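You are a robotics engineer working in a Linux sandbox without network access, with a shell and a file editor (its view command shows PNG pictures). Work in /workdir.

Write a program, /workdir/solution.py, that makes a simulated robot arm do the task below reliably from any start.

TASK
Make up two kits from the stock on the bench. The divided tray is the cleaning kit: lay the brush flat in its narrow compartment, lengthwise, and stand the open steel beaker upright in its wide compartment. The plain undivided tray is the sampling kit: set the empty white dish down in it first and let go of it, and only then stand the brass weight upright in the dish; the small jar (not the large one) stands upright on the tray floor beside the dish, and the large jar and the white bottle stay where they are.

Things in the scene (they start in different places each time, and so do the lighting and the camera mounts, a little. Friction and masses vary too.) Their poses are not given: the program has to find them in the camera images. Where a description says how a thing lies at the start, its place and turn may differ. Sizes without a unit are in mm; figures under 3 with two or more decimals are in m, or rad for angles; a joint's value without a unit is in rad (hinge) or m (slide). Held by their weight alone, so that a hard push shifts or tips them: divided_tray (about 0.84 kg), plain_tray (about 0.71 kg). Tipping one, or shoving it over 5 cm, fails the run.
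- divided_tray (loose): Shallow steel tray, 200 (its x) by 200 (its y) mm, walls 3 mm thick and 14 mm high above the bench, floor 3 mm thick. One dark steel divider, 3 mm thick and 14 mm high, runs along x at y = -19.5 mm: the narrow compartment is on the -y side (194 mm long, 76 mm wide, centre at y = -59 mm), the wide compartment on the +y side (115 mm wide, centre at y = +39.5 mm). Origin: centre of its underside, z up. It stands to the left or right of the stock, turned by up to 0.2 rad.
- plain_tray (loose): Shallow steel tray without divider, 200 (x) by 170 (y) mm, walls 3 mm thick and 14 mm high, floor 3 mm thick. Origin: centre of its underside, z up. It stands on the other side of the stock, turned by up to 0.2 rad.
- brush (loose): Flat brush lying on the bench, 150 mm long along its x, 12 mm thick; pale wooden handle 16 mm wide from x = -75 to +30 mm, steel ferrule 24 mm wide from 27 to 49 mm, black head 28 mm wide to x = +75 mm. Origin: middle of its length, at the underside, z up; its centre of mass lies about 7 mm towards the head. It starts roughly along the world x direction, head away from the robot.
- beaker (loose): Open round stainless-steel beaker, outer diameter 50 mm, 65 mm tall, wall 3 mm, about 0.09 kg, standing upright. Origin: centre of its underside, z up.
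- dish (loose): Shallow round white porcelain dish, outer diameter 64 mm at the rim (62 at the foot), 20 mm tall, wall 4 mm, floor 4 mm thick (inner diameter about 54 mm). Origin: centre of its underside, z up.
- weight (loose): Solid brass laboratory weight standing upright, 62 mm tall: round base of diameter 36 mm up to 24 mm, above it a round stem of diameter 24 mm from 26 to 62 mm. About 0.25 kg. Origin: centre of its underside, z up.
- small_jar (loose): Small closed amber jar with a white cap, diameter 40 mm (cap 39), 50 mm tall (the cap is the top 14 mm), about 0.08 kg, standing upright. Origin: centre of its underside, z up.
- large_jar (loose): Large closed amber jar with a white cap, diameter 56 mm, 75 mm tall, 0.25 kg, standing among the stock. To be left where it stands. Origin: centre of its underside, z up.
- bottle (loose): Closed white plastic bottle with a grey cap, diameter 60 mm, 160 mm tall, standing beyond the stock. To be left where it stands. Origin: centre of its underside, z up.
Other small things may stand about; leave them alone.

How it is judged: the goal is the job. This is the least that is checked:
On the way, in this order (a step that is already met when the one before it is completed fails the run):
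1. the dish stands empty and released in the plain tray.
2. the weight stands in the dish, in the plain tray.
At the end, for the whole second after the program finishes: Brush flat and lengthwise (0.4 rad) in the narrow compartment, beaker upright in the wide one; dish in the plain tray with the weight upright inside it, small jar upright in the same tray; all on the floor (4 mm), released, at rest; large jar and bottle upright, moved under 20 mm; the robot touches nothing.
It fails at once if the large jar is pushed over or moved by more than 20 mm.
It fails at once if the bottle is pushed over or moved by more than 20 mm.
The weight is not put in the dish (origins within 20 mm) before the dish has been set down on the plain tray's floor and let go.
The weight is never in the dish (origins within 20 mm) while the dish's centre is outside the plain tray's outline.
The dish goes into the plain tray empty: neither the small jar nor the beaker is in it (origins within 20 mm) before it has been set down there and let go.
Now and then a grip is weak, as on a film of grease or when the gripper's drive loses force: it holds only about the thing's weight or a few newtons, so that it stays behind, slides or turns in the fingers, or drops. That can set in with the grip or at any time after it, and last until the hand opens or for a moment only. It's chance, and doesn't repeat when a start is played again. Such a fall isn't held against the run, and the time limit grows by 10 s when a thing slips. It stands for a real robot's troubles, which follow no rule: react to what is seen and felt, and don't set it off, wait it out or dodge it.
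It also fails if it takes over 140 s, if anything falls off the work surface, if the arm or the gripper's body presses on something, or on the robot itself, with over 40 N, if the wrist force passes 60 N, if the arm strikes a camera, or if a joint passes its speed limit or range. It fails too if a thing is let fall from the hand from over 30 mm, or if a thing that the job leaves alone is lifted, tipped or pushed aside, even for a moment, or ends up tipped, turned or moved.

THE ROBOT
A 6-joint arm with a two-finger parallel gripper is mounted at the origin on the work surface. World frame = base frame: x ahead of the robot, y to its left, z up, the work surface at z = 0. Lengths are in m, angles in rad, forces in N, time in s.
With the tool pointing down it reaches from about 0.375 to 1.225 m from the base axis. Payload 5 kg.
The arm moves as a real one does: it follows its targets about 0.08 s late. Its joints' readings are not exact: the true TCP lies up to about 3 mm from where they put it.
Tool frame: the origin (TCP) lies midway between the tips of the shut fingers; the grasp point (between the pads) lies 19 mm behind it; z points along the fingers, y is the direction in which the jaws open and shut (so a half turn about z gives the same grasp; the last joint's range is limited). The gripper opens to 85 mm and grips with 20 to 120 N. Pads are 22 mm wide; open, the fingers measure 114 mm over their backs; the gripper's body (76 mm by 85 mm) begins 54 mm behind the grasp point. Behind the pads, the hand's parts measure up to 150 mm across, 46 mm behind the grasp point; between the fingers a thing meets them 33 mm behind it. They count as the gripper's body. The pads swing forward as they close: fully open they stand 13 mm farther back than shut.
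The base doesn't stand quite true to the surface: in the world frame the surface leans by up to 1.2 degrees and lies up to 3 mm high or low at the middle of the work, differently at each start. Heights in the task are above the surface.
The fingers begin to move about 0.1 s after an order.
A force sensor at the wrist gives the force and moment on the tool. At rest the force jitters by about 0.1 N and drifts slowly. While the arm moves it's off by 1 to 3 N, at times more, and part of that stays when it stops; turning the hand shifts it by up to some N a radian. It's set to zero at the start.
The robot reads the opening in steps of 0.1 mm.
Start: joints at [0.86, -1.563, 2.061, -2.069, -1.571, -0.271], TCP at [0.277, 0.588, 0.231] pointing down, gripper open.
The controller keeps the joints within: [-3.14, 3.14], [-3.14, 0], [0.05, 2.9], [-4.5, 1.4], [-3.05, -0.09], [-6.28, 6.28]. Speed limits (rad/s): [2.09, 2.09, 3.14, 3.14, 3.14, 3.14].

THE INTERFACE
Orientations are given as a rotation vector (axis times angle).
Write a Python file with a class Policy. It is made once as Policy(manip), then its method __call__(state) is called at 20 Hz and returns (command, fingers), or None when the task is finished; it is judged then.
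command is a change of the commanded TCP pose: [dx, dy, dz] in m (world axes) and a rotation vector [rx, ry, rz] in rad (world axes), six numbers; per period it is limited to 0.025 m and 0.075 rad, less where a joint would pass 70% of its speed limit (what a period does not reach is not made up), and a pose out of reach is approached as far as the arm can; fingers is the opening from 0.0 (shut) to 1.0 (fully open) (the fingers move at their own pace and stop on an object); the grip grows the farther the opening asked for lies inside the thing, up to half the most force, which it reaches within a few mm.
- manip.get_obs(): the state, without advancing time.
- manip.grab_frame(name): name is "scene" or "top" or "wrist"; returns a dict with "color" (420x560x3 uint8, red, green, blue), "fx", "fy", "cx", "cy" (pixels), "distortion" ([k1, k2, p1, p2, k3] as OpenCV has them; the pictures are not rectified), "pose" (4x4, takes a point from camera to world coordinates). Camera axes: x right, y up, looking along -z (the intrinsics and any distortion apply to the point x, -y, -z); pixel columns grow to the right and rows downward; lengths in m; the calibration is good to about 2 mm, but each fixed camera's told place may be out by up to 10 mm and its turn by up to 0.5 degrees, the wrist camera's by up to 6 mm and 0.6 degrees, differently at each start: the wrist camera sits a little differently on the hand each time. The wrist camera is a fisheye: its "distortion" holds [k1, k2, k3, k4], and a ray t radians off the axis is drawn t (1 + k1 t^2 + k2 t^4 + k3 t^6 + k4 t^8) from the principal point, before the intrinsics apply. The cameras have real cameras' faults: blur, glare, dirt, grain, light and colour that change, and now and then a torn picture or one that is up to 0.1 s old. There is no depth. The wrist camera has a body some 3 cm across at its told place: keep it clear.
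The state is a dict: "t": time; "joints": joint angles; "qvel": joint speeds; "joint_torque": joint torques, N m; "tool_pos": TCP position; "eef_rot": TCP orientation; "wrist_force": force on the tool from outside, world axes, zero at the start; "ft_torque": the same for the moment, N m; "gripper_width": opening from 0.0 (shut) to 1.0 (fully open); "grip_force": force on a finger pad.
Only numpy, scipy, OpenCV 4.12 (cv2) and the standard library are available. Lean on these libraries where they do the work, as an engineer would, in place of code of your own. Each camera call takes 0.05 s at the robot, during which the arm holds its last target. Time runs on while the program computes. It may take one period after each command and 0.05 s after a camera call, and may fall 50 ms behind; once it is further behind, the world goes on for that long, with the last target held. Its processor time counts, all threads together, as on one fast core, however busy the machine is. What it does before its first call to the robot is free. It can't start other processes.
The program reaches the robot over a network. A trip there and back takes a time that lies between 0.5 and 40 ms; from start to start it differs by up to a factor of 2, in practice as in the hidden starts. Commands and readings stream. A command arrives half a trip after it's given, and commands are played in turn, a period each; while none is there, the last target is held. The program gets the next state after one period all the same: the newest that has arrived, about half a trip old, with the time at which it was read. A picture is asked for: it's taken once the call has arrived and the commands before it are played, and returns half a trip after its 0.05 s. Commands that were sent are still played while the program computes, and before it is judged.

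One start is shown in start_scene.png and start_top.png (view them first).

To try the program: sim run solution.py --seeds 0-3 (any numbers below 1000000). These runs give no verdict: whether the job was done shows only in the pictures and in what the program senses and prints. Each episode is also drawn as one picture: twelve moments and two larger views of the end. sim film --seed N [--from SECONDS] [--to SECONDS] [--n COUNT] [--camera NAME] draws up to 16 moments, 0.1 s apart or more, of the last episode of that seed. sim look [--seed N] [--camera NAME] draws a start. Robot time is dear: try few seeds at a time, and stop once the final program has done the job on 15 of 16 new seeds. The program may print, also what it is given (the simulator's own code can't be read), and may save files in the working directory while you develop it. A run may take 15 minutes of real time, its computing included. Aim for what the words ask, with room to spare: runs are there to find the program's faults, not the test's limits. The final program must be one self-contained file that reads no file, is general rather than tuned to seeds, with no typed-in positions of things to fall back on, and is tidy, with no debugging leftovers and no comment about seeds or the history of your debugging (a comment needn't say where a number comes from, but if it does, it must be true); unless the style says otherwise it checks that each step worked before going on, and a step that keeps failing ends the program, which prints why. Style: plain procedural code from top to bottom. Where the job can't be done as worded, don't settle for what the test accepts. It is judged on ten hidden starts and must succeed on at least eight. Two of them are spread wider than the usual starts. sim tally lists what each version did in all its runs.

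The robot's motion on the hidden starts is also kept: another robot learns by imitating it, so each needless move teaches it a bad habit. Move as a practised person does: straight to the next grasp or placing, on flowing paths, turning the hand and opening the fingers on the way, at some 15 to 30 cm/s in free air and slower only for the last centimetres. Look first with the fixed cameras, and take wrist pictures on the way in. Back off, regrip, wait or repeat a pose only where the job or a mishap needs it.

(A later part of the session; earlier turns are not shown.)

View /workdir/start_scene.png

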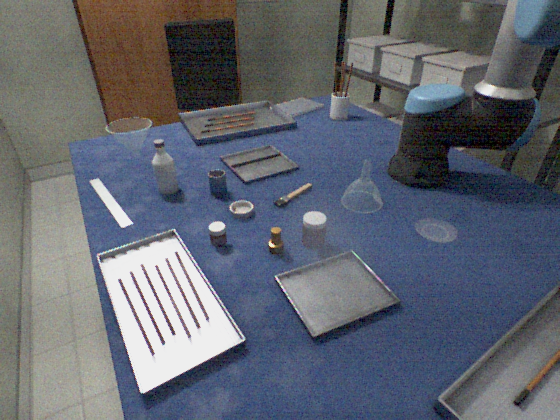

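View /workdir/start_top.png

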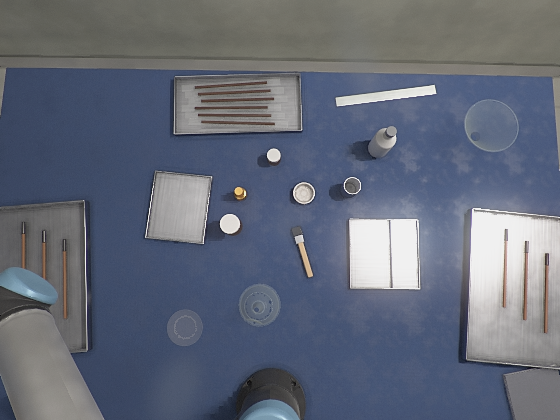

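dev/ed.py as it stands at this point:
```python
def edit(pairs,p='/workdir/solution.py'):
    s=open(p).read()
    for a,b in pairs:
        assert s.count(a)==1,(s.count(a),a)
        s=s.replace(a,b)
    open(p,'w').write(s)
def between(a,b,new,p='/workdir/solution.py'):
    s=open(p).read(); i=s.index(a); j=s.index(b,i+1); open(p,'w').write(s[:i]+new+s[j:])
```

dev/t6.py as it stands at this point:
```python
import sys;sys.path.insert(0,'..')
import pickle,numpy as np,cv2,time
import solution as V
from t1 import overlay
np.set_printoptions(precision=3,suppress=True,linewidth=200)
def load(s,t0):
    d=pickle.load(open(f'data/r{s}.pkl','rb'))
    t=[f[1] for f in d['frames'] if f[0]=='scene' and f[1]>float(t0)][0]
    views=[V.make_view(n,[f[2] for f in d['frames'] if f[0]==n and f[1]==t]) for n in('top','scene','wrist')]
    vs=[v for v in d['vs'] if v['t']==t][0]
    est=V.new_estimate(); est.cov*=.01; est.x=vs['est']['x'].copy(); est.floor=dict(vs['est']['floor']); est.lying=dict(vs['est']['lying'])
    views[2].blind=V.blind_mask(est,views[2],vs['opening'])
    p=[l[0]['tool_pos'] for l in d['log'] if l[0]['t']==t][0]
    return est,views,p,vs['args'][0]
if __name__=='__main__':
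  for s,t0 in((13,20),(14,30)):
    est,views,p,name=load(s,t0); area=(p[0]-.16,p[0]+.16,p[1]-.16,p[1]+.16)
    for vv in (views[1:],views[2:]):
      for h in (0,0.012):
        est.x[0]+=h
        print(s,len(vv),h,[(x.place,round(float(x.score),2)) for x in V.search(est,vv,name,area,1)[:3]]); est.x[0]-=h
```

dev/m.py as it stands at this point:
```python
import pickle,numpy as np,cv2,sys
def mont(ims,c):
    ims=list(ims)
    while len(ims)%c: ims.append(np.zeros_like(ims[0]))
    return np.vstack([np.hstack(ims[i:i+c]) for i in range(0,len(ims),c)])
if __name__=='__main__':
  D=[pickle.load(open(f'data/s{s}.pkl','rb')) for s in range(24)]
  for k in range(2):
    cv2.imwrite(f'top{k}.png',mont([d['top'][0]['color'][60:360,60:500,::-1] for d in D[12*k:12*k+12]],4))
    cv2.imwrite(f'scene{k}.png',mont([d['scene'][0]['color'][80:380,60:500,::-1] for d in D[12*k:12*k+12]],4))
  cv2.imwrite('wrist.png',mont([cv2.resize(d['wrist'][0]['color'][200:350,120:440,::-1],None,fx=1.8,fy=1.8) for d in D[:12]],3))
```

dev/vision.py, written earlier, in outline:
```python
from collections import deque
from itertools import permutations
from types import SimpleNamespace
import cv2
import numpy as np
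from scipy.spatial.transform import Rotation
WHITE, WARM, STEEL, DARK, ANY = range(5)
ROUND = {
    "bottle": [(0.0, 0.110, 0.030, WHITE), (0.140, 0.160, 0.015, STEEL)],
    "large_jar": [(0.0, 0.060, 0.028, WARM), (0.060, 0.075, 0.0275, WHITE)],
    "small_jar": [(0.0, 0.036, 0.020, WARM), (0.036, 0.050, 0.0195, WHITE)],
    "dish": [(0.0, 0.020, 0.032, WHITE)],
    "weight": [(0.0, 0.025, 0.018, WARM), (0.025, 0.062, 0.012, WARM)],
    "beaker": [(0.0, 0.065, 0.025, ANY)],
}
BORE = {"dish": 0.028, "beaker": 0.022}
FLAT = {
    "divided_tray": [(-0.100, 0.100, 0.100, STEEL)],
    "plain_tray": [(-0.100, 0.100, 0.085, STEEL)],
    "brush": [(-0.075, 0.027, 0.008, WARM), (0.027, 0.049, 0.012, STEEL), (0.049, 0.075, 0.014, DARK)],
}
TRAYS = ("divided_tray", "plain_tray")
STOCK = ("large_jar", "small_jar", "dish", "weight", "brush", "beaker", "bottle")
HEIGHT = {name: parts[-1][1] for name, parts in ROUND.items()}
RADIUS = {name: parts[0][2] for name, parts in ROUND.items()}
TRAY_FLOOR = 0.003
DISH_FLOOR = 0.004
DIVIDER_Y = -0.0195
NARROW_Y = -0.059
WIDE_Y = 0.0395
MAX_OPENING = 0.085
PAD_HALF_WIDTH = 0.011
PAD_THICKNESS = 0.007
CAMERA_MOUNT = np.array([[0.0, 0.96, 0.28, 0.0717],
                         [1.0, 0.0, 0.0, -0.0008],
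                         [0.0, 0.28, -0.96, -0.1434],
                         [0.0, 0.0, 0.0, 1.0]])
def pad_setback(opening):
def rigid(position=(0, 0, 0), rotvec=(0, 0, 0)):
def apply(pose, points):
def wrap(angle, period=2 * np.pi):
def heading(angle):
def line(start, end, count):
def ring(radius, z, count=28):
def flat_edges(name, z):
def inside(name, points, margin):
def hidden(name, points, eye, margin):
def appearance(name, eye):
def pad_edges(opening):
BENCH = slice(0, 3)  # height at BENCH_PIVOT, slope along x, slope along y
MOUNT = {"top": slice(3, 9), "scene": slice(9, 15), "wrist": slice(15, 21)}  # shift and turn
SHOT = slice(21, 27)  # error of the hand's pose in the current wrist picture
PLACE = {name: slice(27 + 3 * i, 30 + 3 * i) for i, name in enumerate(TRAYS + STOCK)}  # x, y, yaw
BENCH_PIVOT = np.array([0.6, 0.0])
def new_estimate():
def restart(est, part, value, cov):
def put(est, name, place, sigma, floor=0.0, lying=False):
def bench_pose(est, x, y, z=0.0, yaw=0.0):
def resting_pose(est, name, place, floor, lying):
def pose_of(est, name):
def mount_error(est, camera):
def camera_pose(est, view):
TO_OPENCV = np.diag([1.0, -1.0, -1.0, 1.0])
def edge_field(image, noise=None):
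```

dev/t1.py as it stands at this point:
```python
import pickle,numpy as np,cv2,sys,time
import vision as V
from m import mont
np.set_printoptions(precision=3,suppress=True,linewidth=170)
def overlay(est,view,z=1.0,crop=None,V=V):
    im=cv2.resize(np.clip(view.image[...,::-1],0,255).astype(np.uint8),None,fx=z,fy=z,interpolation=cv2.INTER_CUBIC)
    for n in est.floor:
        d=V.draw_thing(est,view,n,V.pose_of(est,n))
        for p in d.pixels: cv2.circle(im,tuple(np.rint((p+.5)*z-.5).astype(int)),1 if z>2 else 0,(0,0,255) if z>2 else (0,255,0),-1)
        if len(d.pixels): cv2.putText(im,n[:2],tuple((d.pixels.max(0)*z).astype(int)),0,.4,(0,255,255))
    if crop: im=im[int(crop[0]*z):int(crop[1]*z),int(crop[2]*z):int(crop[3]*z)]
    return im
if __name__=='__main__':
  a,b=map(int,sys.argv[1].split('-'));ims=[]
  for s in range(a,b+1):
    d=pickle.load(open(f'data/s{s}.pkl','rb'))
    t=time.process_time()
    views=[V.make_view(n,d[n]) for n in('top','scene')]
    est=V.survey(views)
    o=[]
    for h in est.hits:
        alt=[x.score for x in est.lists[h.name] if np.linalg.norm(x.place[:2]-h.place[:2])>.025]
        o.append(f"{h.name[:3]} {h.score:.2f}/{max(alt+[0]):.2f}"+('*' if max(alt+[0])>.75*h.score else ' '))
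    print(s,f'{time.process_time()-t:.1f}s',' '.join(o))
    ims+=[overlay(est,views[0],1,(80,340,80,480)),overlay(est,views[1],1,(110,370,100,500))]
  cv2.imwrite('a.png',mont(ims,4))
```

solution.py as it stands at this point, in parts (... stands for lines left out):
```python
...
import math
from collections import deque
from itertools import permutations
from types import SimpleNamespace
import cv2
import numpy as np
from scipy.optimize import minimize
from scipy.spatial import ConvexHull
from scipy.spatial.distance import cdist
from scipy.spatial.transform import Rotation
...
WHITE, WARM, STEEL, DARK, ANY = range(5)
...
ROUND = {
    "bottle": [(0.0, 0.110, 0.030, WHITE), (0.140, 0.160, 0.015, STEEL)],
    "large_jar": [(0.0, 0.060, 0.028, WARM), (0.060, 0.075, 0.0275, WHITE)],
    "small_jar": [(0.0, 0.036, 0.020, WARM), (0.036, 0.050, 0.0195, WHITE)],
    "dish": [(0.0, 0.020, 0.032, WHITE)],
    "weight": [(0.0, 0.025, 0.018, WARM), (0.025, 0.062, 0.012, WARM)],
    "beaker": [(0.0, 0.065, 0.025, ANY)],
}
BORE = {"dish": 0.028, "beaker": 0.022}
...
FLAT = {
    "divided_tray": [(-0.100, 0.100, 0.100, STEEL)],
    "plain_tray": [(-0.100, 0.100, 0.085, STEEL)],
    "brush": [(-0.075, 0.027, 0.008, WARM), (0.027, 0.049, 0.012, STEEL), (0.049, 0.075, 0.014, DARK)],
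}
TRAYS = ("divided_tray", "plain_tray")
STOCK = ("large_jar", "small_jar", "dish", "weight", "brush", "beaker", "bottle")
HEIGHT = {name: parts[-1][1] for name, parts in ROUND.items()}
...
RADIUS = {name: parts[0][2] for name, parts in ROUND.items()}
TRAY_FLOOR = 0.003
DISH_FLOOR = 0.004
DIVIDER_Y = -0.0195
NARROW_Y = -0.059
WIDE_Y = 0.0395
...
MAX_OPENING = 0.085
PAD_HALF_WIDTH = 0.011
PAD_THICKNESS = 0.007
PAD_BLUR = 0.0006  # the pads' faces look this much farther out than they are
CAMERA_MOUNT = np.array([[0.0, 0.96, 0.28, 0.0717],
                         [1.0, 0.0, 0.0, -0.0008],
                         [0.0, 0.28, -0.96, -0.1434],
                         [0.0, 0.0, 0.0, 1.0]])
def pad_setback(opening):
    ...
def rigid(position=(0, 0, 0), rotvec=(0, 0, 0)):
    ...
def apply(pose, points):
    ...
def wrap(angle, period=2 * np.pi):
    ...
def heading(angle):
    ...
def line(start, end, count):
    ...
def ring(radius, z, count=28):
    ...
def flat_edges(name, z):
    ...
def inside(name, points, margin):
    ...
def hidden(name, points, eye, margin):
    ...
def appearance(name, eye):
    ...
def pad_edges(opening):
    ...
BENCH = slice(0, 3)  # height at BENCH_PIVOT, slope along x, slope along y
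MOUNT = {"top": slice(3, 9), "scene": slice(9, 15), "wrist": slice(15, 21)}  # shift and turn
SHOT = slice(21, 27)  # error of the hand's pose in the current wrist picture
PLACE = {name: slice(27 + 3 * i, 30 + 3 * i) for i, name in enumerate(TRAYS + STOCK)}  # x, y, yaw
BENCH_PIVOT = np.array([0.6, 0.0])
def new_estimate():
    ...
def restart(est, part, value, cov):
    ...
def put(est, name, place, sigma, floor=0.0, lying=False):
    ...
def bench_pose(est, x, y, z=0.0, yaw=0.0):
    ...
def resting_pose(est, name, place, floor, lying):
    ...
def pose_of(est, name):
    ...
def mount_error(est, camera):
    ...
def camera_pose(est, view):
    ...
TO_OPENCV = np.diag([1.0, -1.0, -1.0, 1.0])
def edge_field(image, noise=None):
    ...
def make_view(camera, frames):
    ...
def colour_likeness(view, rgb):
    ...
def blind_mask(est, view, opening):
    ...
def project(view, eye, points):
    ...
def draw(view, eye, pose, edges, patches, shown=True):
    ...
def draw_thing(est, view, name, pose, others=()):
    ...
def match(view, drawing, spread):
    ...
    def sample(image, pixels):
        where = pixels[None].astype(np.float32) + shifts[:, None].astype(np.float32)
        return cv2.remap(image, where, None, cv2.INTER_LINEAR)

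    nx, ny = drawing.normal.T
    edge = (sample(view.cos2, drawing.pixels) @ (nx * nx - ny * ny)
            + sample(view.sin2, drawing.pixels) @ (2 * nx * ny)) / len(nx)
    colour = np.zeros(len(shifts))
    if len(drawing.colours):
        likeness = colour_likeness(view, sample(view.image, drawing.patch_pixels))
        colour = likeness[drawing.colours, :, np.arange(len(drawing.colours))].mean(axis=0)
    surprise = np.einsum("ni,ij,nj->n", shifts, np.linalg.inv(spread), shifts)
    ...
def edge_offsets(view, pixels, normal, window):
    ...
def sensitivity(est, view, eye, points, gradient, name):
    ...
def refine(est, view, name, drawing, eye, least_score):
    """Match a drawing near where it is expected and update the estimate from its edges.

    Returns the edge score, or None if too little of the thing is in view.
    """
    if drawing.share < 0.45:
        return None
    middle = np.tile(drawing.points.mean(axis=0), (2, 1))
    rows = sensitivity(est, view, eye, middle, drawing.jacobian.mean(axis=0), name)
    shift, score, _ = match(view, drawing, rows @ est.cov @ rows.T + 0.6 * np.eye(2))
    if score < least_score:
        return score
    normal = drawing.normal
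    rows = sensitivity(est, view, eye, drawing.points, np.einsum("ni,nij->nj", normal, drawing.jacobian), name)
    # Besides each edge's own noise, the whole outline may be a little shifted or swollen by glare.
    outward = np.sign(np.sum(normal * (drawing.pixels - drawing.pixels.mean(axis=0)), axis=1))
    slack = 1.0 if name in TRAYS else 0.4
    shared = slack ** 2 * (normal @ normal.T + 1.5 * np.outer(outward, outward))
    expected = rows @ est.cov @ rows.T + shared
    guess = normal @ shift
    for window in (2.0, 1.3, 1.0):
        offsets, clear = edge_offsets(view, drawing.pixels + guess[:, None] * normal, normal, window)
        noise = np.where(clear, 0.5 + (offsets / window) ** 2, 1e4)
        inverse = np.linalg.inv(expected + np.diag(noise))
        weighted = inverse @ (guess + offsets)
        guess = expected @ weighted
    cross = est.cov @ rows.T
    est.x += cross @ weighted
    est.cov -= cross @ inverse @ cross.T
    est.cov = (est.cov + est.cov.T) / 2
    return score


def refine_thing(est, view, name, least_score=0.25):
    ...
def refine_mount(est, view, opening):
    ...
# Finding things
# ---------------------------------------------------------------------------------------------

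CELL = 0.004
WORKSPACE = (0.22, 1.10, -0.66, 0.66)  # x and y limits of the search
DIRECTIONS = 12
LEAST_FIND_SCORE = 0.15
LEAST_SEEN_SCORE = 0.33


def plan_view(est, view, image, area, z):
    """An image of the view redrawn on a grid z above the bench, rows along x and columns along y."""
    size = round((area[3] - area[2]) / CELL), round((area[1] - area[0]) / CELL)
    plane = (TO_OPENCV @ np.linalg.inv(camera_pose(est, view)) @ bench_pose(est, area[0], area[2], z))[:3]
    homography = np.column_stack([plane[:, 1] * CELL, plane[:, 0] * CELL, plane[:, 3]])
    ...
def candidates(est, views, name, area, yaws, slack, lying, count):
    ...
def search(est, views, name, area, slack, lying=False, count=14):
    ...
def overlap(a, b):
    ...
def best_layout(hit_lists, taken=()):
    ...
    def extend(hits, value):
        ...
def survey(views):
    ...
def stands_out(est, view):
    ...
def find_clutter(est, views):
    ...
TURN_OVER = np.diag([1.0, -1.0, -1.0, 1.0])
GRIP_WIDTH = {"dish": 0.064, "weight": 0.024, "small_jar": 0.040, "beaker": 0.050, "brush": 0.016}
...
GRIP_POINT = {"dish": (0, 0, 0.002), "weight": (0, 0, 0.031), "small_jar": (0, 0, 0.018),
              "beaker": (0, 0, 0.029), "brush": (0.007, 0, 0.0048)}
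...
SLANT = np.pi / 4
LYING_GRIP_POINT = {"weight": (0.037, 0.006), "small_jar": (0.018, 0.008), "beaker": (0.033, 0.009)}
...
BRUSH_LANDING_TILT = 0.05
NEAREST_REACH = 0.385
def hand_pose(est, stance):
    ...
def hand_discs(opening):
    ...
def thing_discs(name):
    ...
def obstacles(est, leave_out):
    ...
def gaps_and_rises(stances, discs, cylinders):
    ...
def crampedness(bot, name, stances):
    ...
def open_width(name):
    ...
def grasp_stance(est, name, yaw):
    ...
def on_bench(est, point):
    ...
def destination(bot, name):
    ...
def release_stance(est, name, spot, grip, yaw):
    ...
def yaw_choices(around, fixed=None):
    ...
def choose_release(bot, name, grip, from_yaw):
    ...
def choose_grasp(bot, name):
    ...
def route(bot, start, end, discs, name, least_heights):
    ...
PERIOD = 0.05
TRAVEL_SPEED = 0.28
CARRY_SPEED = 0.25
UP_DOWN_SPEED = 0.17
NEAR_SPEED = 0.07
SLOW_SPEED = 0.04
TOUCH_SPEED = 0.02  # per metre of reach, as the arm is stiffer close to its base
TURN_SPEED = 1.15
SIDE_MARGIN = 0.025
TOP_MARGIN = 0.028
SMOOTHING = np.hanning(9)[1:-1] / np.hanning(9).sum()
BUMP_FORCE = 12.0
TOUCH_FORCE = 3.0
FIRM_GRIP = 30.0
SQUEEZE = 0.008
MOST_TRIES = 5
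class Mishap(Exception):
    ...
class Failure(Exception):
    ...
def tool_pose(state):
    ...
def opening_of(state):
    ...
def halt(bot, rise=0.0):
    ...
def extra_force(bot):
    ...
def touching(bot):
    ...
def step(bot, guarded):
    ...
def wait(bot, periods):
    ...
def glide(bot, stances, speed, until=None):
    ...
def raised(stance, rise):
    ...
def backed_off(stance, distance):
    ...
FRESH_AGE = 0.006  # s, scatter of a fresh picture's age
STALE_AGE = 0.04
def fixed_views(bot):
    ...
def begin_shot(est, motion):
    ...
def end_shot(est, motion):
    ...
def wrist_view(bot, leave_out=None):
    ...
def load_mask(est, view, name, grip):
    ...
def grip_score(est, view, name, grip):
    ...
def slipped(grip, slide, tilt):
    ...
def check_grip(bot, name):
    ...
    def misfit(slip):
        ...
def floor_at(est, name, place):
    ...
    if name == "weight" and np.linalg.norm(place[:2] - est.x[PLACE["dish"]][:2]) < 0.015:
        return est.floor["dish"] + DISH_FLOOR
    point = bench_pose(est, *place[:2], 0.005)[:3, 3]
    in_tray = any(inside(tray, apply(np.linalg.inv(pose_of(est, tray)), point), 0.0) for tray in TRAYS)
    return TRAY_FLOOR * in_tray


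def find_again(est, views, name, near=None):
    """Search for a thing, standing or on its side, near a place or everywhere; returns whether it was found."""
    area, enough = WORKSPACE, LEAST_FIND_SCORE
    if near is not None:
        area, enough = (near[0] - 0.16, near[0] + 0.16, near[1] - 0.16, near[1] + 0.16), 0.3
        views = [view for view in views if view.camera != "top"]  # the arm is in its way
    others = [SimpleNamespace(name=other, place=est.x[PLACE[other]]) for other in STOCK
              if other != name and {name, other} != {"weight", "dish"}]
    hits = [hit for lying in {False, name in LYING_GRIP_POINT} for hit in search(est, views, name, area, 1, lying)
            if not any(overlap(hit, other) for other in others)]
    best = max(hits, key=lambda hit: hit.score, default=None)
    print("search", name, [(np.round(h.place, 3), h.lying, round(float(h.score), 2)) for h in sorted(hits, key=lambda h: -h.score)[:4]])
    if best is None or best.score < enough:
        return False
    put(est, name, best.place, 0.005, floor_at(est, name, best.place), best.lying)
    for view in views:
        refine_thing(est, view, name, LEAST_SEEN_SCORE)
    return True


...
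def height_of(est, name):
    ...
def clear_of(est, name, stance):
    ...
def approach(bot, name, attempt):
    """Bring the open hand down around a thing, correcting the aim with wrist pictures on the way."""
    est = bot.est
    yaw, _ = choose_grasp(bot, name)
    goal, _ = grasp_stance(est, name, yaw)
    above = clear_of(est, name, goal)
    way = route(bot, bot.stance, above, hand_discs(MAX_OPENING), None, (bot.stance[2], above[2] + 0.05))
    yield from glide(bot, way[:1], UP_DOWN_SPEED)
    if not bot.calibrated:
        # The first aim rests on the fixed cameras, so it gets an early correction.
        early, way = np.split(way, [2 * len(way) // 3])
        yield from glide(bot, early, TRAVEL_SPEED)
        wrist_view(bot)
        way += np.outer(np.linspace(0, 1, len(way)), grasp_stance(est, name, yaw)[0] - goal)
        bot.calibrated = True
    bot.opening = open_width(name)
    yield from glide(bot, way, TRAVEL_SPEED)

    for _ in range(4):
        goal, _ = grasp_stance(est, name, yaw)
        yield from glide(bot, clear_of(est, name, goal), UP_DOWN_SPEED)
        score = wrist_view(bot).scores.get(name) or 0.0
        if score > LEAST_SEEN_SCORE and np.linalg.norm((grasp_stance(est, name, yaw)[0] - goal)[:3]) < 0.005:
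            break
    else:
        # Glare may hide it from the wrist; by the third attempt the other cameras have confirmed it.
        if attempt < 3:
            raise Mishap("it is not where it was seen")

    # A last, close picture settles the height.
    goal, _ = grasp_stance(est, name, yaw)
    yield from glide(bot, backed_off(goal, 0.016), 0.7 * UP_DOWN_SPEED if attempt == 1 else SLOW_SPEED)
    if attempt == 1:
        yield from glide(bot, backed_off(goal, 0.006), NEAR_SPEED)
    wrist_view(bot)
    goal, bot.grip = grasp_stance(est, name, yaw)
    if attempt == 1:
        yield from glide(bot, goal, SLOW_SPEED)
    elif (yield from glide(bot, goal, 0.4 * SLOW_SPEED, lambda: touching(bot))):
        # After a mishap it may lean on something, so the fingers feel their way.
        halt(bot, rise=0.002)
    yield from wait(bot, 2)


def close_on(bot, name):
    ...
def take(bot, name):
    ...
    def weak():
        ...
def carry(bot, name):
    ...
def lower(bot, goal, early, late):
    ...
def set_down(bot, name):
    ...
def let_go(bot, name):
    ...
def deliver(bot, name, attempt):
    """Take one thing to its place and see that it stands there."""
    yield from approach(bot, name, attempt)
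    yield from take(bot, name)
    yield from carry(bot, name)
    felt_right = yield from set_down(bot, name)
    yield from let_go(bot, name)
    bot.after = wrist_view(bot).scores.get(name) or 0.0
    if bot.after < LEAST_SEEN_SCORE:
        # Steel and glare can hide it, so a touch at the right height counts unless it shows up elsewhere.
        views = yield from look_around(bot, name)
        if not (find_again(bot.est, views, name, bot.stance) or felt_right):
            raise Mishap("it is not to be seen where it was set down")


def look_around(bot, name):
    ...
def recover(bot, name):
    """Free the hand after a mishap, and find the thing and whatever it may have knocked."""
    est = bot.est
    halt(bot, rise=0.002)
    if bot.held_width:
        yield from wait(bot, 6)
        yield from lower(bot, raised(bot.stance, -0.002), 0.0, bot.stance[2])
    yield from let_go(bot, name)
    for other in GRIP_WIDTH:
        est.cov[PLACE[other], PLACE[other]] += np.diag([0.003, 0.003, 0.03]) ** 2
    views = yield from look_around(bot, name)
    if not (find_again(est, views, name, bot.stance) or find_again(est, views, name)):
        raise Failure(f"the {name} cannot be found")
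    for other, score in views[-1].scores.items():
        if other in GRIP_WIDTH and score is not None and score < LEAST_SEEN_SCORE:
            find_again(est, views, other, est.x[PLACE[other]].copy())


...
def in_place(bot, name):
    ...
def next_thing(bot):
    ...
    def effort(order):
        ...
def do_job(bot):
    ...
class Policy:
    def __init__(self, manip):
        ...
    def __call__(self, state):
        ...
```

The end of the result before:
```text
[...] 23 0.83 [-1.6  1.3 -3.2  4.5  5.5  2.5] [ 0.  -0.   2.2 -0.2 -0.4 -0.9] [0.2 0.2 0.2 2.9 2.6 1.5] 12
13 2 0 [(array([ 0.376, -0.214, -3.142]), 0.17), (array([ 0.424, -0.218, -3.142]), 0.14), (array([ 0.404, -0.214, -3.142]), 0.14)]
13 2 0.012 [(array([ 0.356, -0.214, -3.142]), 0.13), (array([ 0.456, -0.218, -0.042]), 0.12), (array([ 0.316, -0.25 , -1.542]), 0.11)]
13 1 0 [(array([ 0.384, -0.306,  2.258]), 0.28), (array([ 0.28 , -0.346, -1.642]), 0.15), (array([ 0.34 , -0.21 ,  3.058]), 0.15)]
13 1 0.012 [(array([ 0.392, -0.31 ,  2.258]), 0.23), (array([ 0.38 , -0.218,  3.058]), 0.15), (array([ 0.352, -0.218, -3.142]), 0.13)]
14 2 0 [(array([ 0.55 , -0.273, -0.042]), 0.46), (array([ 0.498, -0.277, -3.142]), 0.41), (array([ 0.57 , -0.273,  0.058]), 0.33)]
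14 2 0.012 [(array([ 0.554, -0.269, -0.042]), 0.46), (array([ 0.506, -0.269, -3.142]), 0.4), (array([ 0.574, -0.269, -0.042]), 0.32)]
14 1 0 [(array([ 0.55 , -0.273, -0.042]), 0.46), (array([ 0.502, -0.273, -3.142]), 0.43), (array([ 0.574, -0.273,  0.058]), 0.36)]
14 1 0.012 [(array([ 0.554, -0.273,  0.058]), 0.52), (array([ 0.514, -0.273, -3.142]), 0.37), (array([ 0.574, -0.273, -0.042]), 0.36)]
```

```bash
cd /workdir/dev; python3 - <<'E'
from ed import *
edit([('''        bot.calibrated = True
    else:
        bot.opening = open_width(name)
''','''        bot.calibrated = True
    bot.opening = open_width(name)
'''),('''    # A last, close picture settles the height.
    bot.opening = open_width(name)
''','''    # A last, close picture settles the height.
'''),
('''        colour = likeness[drawing.colours, :, np.arange(len(drawing.colours))].mean(axis=0)
''','''        colour = np.mean([likeness[c][:, drawing.colours == c].mean(axis=1) for c in set(drawing.colours)], axis=0)
'''),
("    return score\n\n\n# ------","\n\n# ------"),
("find_again(bot.est, views, name, bot.stance)","find_again(bot, views, name, bot.stance)"),
("(find_again(est, views, name, bot.stance) or find_again(est, views, name))","(find_again(bot, views, name, bot.stance) or find_again(bot, views, name))"),
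("find_again(est, views, other,","find_again(bot, views, other,"),
])
between("def find_again(","# ------",'''def find_again(bot, views, name, near=None):
    """Search for a thing, standing or on its side, near a place or everywhere; returns whether it was found."""
    est = bot.est
    top, scene, wrist = views
    if near is None:
        area, choices = WORKSPACE, [[top, scene], [scene, wrist]]
    else:
        # Near the hand the arm is in the top camera's way, and perhaps in the scene camera's too.
        area, choices = (near[0] - 0.16, near[0] + 0.16, near[1] - 0.16, near[1] + 0.16), [[scene, wrist], [wrist]]
    others = [SimpleNamespace(name=other, place=est.x[PLACE[other]]) for other in STOCK
              if other != name and {name, other} != {"weight", "dish"}]
    for looks in choices:
        hits = [hit for lying in {False, name in LYING_GRIP_POINT} for hit in search(est, looks, name, area, 1, lying)
                if not any(overlap(hit, other) for other in others)
                and cdist([hit.place[:2]], bot.clutter[:, :2]).min(initial=1.0) > 0.02]
        best = max(hits, key=lambda hit: hit.score, default=None)
        print("search", name, len(looks), [(np.round(h.place, 3).tolist(), h.lying, round(float(h.score), 2)) for h in sorted(hits, key=lambda h: -h.score)[:3]])
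        if best and best.score > LEAST_REFIND_SCORE:
            put(est, name, best.place, 0.005, floor_at(est, name, best.place), best.lying)
            for view in looks:
                refine_thing(est, view, name, LEAST_SEEN_SCORE)
            return True
    return False


''')
edit([("LEAST_SEEN_SCORE = 0.33\n","LEAST_REFIND_SCORE = 0.27\nLEAST_SEEN_SCORE = 0.33\n")])
E
cat > t7.py <<'E'
from t6 import *
from types import SimpleNamespace as N
from m import mont
ims=[]
for a in sys.argv[1:]:
    s,t0=a.split(':'); est,views,p,name=load(s,t0); print(a)
    V.find_again(N(est=est,clutter=np.zeros((0,4))),views,name,p)
    ims.append(overlay(est,views[2],2.5,(120,300,180,380),V))
cv2.imwrite('a.png',mont(ims,4))
E
python3 t7.py 13:20 13:25 14:18 14:30 15:12 15:24 16:19 16:39; sed -i 's/^import vision as V/import sys;sys.path.insert(0,"..");import solution as V/' t1.py; cat > t8.py <<'E'
import sys;sys.path.insert(0,'..')
import pickle,numpy as np,time
import solution as V
a,b=map(int,sys.argv[1].split('-'))
bl=V.best_layout
def spy(lists,taken=()):
    hits=bl(lists,taken); 
    for h,l in zip(hits,lists):
        oth=[x for x in list(hits)+list(taken) if x is not h]
        alt=max([x.score for x in l if (np.linalg.norm(x.place[:2]-h.place[:2])>.025 or abs(x.place[2]-h.place[2])>1) and not any(V.overlap(x,o) for o in oth)]+[0])
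        print(f"{h.name[:3]} {h.score:.2f}/{alt:.2f}"+('*' if alt>.7*h.score else ' '),end=' ')
    return hits
V.best_layout=spy
for s in range(a,b+1):
    d=pickle.load(open(f'data/s{s}.pkl','rb')); print(s,end=' '); V.survey([V.make_view(n,d[n]) for n in('top','scene')]); print()
E
OMP_NUM_THREADS=1 python3 t8.py 0-23
```

View /workdir/dev/a.png

```text
13:20
search brush 2 [([0.404, -0.214, -3.142], False, 0.22), ([0.424, -0.218, -3.142], False, 0.21), ([0.376, -0.214, -3.142], False, 0.21)]
search brush 1 [([0.384, -0.306, 2.258], False, 0.28), ([0.428, -0.23, -3.042], False, 0.19), ([0.428, -0.214, 3.058], False, 0.19)]
13:25
search weight 2 [([0.667, -0.132, 0.0], False, 0.61), ([0.663, -0.152, -1.942], True, 0.21), ([0.663, -0.128, -1.942], True, 0.2)]
14:18
search beaker 2 [([0.575, -0.128, 0.0], False, 0.41), ([0.599, -0.276, -1.442], True, 0.3), ([0.567, -0.132, -1.942], True, 0.22)]
14:30
search brush 2 [([0.55, -0.273, -0.042], False, 0.45), ([0.498, -0.277, -3.142], False, 0.41), ([0.55, -0.349, -3.042], False, 0.33)]
15:12
search beaker 2 [([0.435, -0.04, 0.0], False, 0.6), ([0.427, -0.052, -2.142], True, 0.3), ([0.287, 0.08, 0.558], True, 0.26)]
15:24
search brush 2 [([0.466, 0.139, 0.058], False, 0.64), ([0.418, 0.135, -3.042], False, 0.35), ([0.454, 0.275, 2.958], False, 0.25)]
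16:19
search dish 2 [([0.484, -0.064, 0.0], False, 0.45), ([0.496, -0.18, 0.0], False, 0.2), ([0.36, -0.172, 0.0], False, 0.11)]
16:39
search small_jar 2 [([0.451, 0.189, 0.0], False, 0.52), ([0.451, 0.189, 0.758], True, 0.09), ([0.399, 0.349, 0.0], False, 0.08)]
0 div 0.72/0.23  pla 0.68/0.38  lar 0.61/0.09  sma 0.65/0.11  dis 0.51/0.18  wei 0.49/0.08  bru 0.66/0.23  bea 0.37/0.19  bot 0.44/0.08  
1 div 0.65/0.28  pla 0.78/0.40  lar 0.65/0.11  sma 0.65/0.15  dis 0.49/0.17  wei 0.48/0.10  bru 0.64/0.29  bea 0.55/0.18  bot 0.42/0.13  
2 div 0.74/0.25  pla 0.53/0.38* lar 0.77/0.14  sma 0.74/0.30  dis 0.64/0.24  wei 0.52/0.07  bru 0.65/0.29  bea 0.54/0.18  bot 0.46/0.06  
3 div 0.68/0.40  pla 0.73/0.38  lar 0.78/0.18  sma 0.69/0.17  dis 0.63/0.30  wei 0.55/0.09  bru 0.56/0.22  bea 0.59/0.21  bot 0.49/0.11  
4 div 0.69/0.30  pla 0.66/0.41  lar 0.60/0.10  sma 0.58/0.11  dis 0.43/0.17  wei 0.50/0.08  bru 0.60/0.29  bea 0.52/0.24  bot 0.36/0.16  
5 div 0.61/0.21  pla 0.72/0.35  lar 0.65/0.12  sma 0.58/0.09  dis 0.39/0.17  wei 0.42/0.07  bru 0.47/0.30  bea 0.38/0.21  bot 0.41/0.13  
6 div 0.72/0.33  pla 0.61/0.00  lar 0.59/0.08  sma 0.53/0.10  dis 0.52/0.19  wei 0.54/0.07  bru 0.61/0.28  bea 0.48/0.24  bot 0.38/0.09  
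7 div 0.76/0.46  pla 0.74/0.00  lar 0.68/0.12  sma 0.59/0.10  dis 0.52/0.23  wei 0.43/0.07  bru 0.60/0.25  bea 0.56/0.20  bot 0.35/0.06  
8 div 0.71/0.38  pla 0.67/0.44  lar 0.57/0.12  sma 0.50/0.20  dis 0.50/0.22  wei 0.54/0.14  bru 0.55/0.25  bea 0.59/0.22  bot 0.38/0.10  
9 div 0.66/0.42  pla 0.75/0.00  lar 0.71/0.12  sma 0.66/0.10  dis 0.61/0.17  wei 0.50/0.07  bru 0.53/0.25  bea 0.37/0.15  bot 0.41/0.07  
10 div 0.68/0.25  pla 0.62/0.42  lar 0.68/0.11  sma 0.60/0.13  dis 0.51/0.22  wei 0.47/0.08  bru 0.60/0.26  bea 0.49/0.16  bot 0.42/0.10  
11 div 0.76/0.25  pla 0.54/0.40* lar 0.47/0.07  sma 0.51/0.33  dis 0.37/0.15  wei 0.58/0.10  bru 0.43/0.29  bea 0.52/0.17  bot 0.40/0.08  
12 div 0.74/0.43  pla 0.77/0.00  lar 0.53/0.09  sma 0.54/0.12  dis 0.33/0.24* wei 0.37/0.06  bru 0.60/0.25  bea 0.59/0.16  bot 0.41/0.05  
13 div 0.66/0.29  pla 0.78/0.39  lar 0.63/0.13  sma 0.60/0.16  dis 0.55/0.25  wei 0.53/0.06  bru 0.61/0.26  bea 0.53/0.21  bot 0.46/0.06  
14 div 0.64/0.00  pla 0.76/0.36  lar 0.60/0.18  sma 0.51/0.15  dis 0.52/0.20  wei 0.50/0.06  bru 0.62/0.22  bea 0.50/0.18  bot 0.37/0.12  
15 div 0.70/0.37  pla 0.71/0.37  lar 0.61/0.08  sma 0.52/0.15  dis 0.44/0.16  wei 0.50/0.06  bru 0.56/0.26  bea 0.51/0.12  bot 0.35/0.11  
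16 div 0.69/0.41  pla 0.62/0.00  lar 0.51/0.08  sma 0.51/0.09  dis 0.39/0.16  wei 0.46/0.05  bru 0.56/0.22  bea 0.55/0.21  bot 0.41/0.11  
17 div 0.73/0.39  pla 0.67/0.40  lar 0.74/0.10  sma 0.61/0.26  dis 0.57/0.17  wei 0.52/0.09  bru 0.59/0.29  bea 0.57/0.20  bot 0.46/0.14  
18 div 0.65/0.30  pla 0.72/0.38  lar 0.59/0.09  sma 0.54/0.12  dis 0.50/0.17  wei 0.48/0.08  bru 0.51/0.31  bea 0.43/0.29  bot 0.39/0.12  
19 div 0.62/0.28  pla 0.74/0.41  lar 0.58/0.09  sma 0.59/0.09  dis 0.47/0.14  wei 0.50/0.05  bru 0.59/0.26  bea 0.62/0.19  bot 0.43/0.14  
20 div 0.67/0.13  pla 0.68/0.40  lar 0.63/0.10  sma 0.58/0.12  dis 0.48/0.26  wei 0.51/0.37* bru 0.66/0.26  bea 0.55/0.20  bot 0.38/0.09  
21 div 0.77/0.25  pla 0.68/0.42  lar 0.60/0.11  sma 0.57/0.12  dis 0.51/0.20  wei 0.47/0.05  bru 0.59/0.26  bea 0.51/0.20  bot 0.45/0.10  
22 div 0.64/0.38  pla 0.79/0.36  lar 0.73/0.17  sma 0.65/0.13  dis 0.59/0.28  wei 0.55/0.08  bru 0.65/0.26  bea 0.51/0.18  bot 0.48/0.05  
23 div 0.76/0.29  pla 0.72/0.40  lar 0.64/0.10  sma 0.52/0.10  dis 0.57/0.24  wei 0.46/0.08  bru 0.68/0.26  bea 0.56/0.16  bot 0.40/0.15
```

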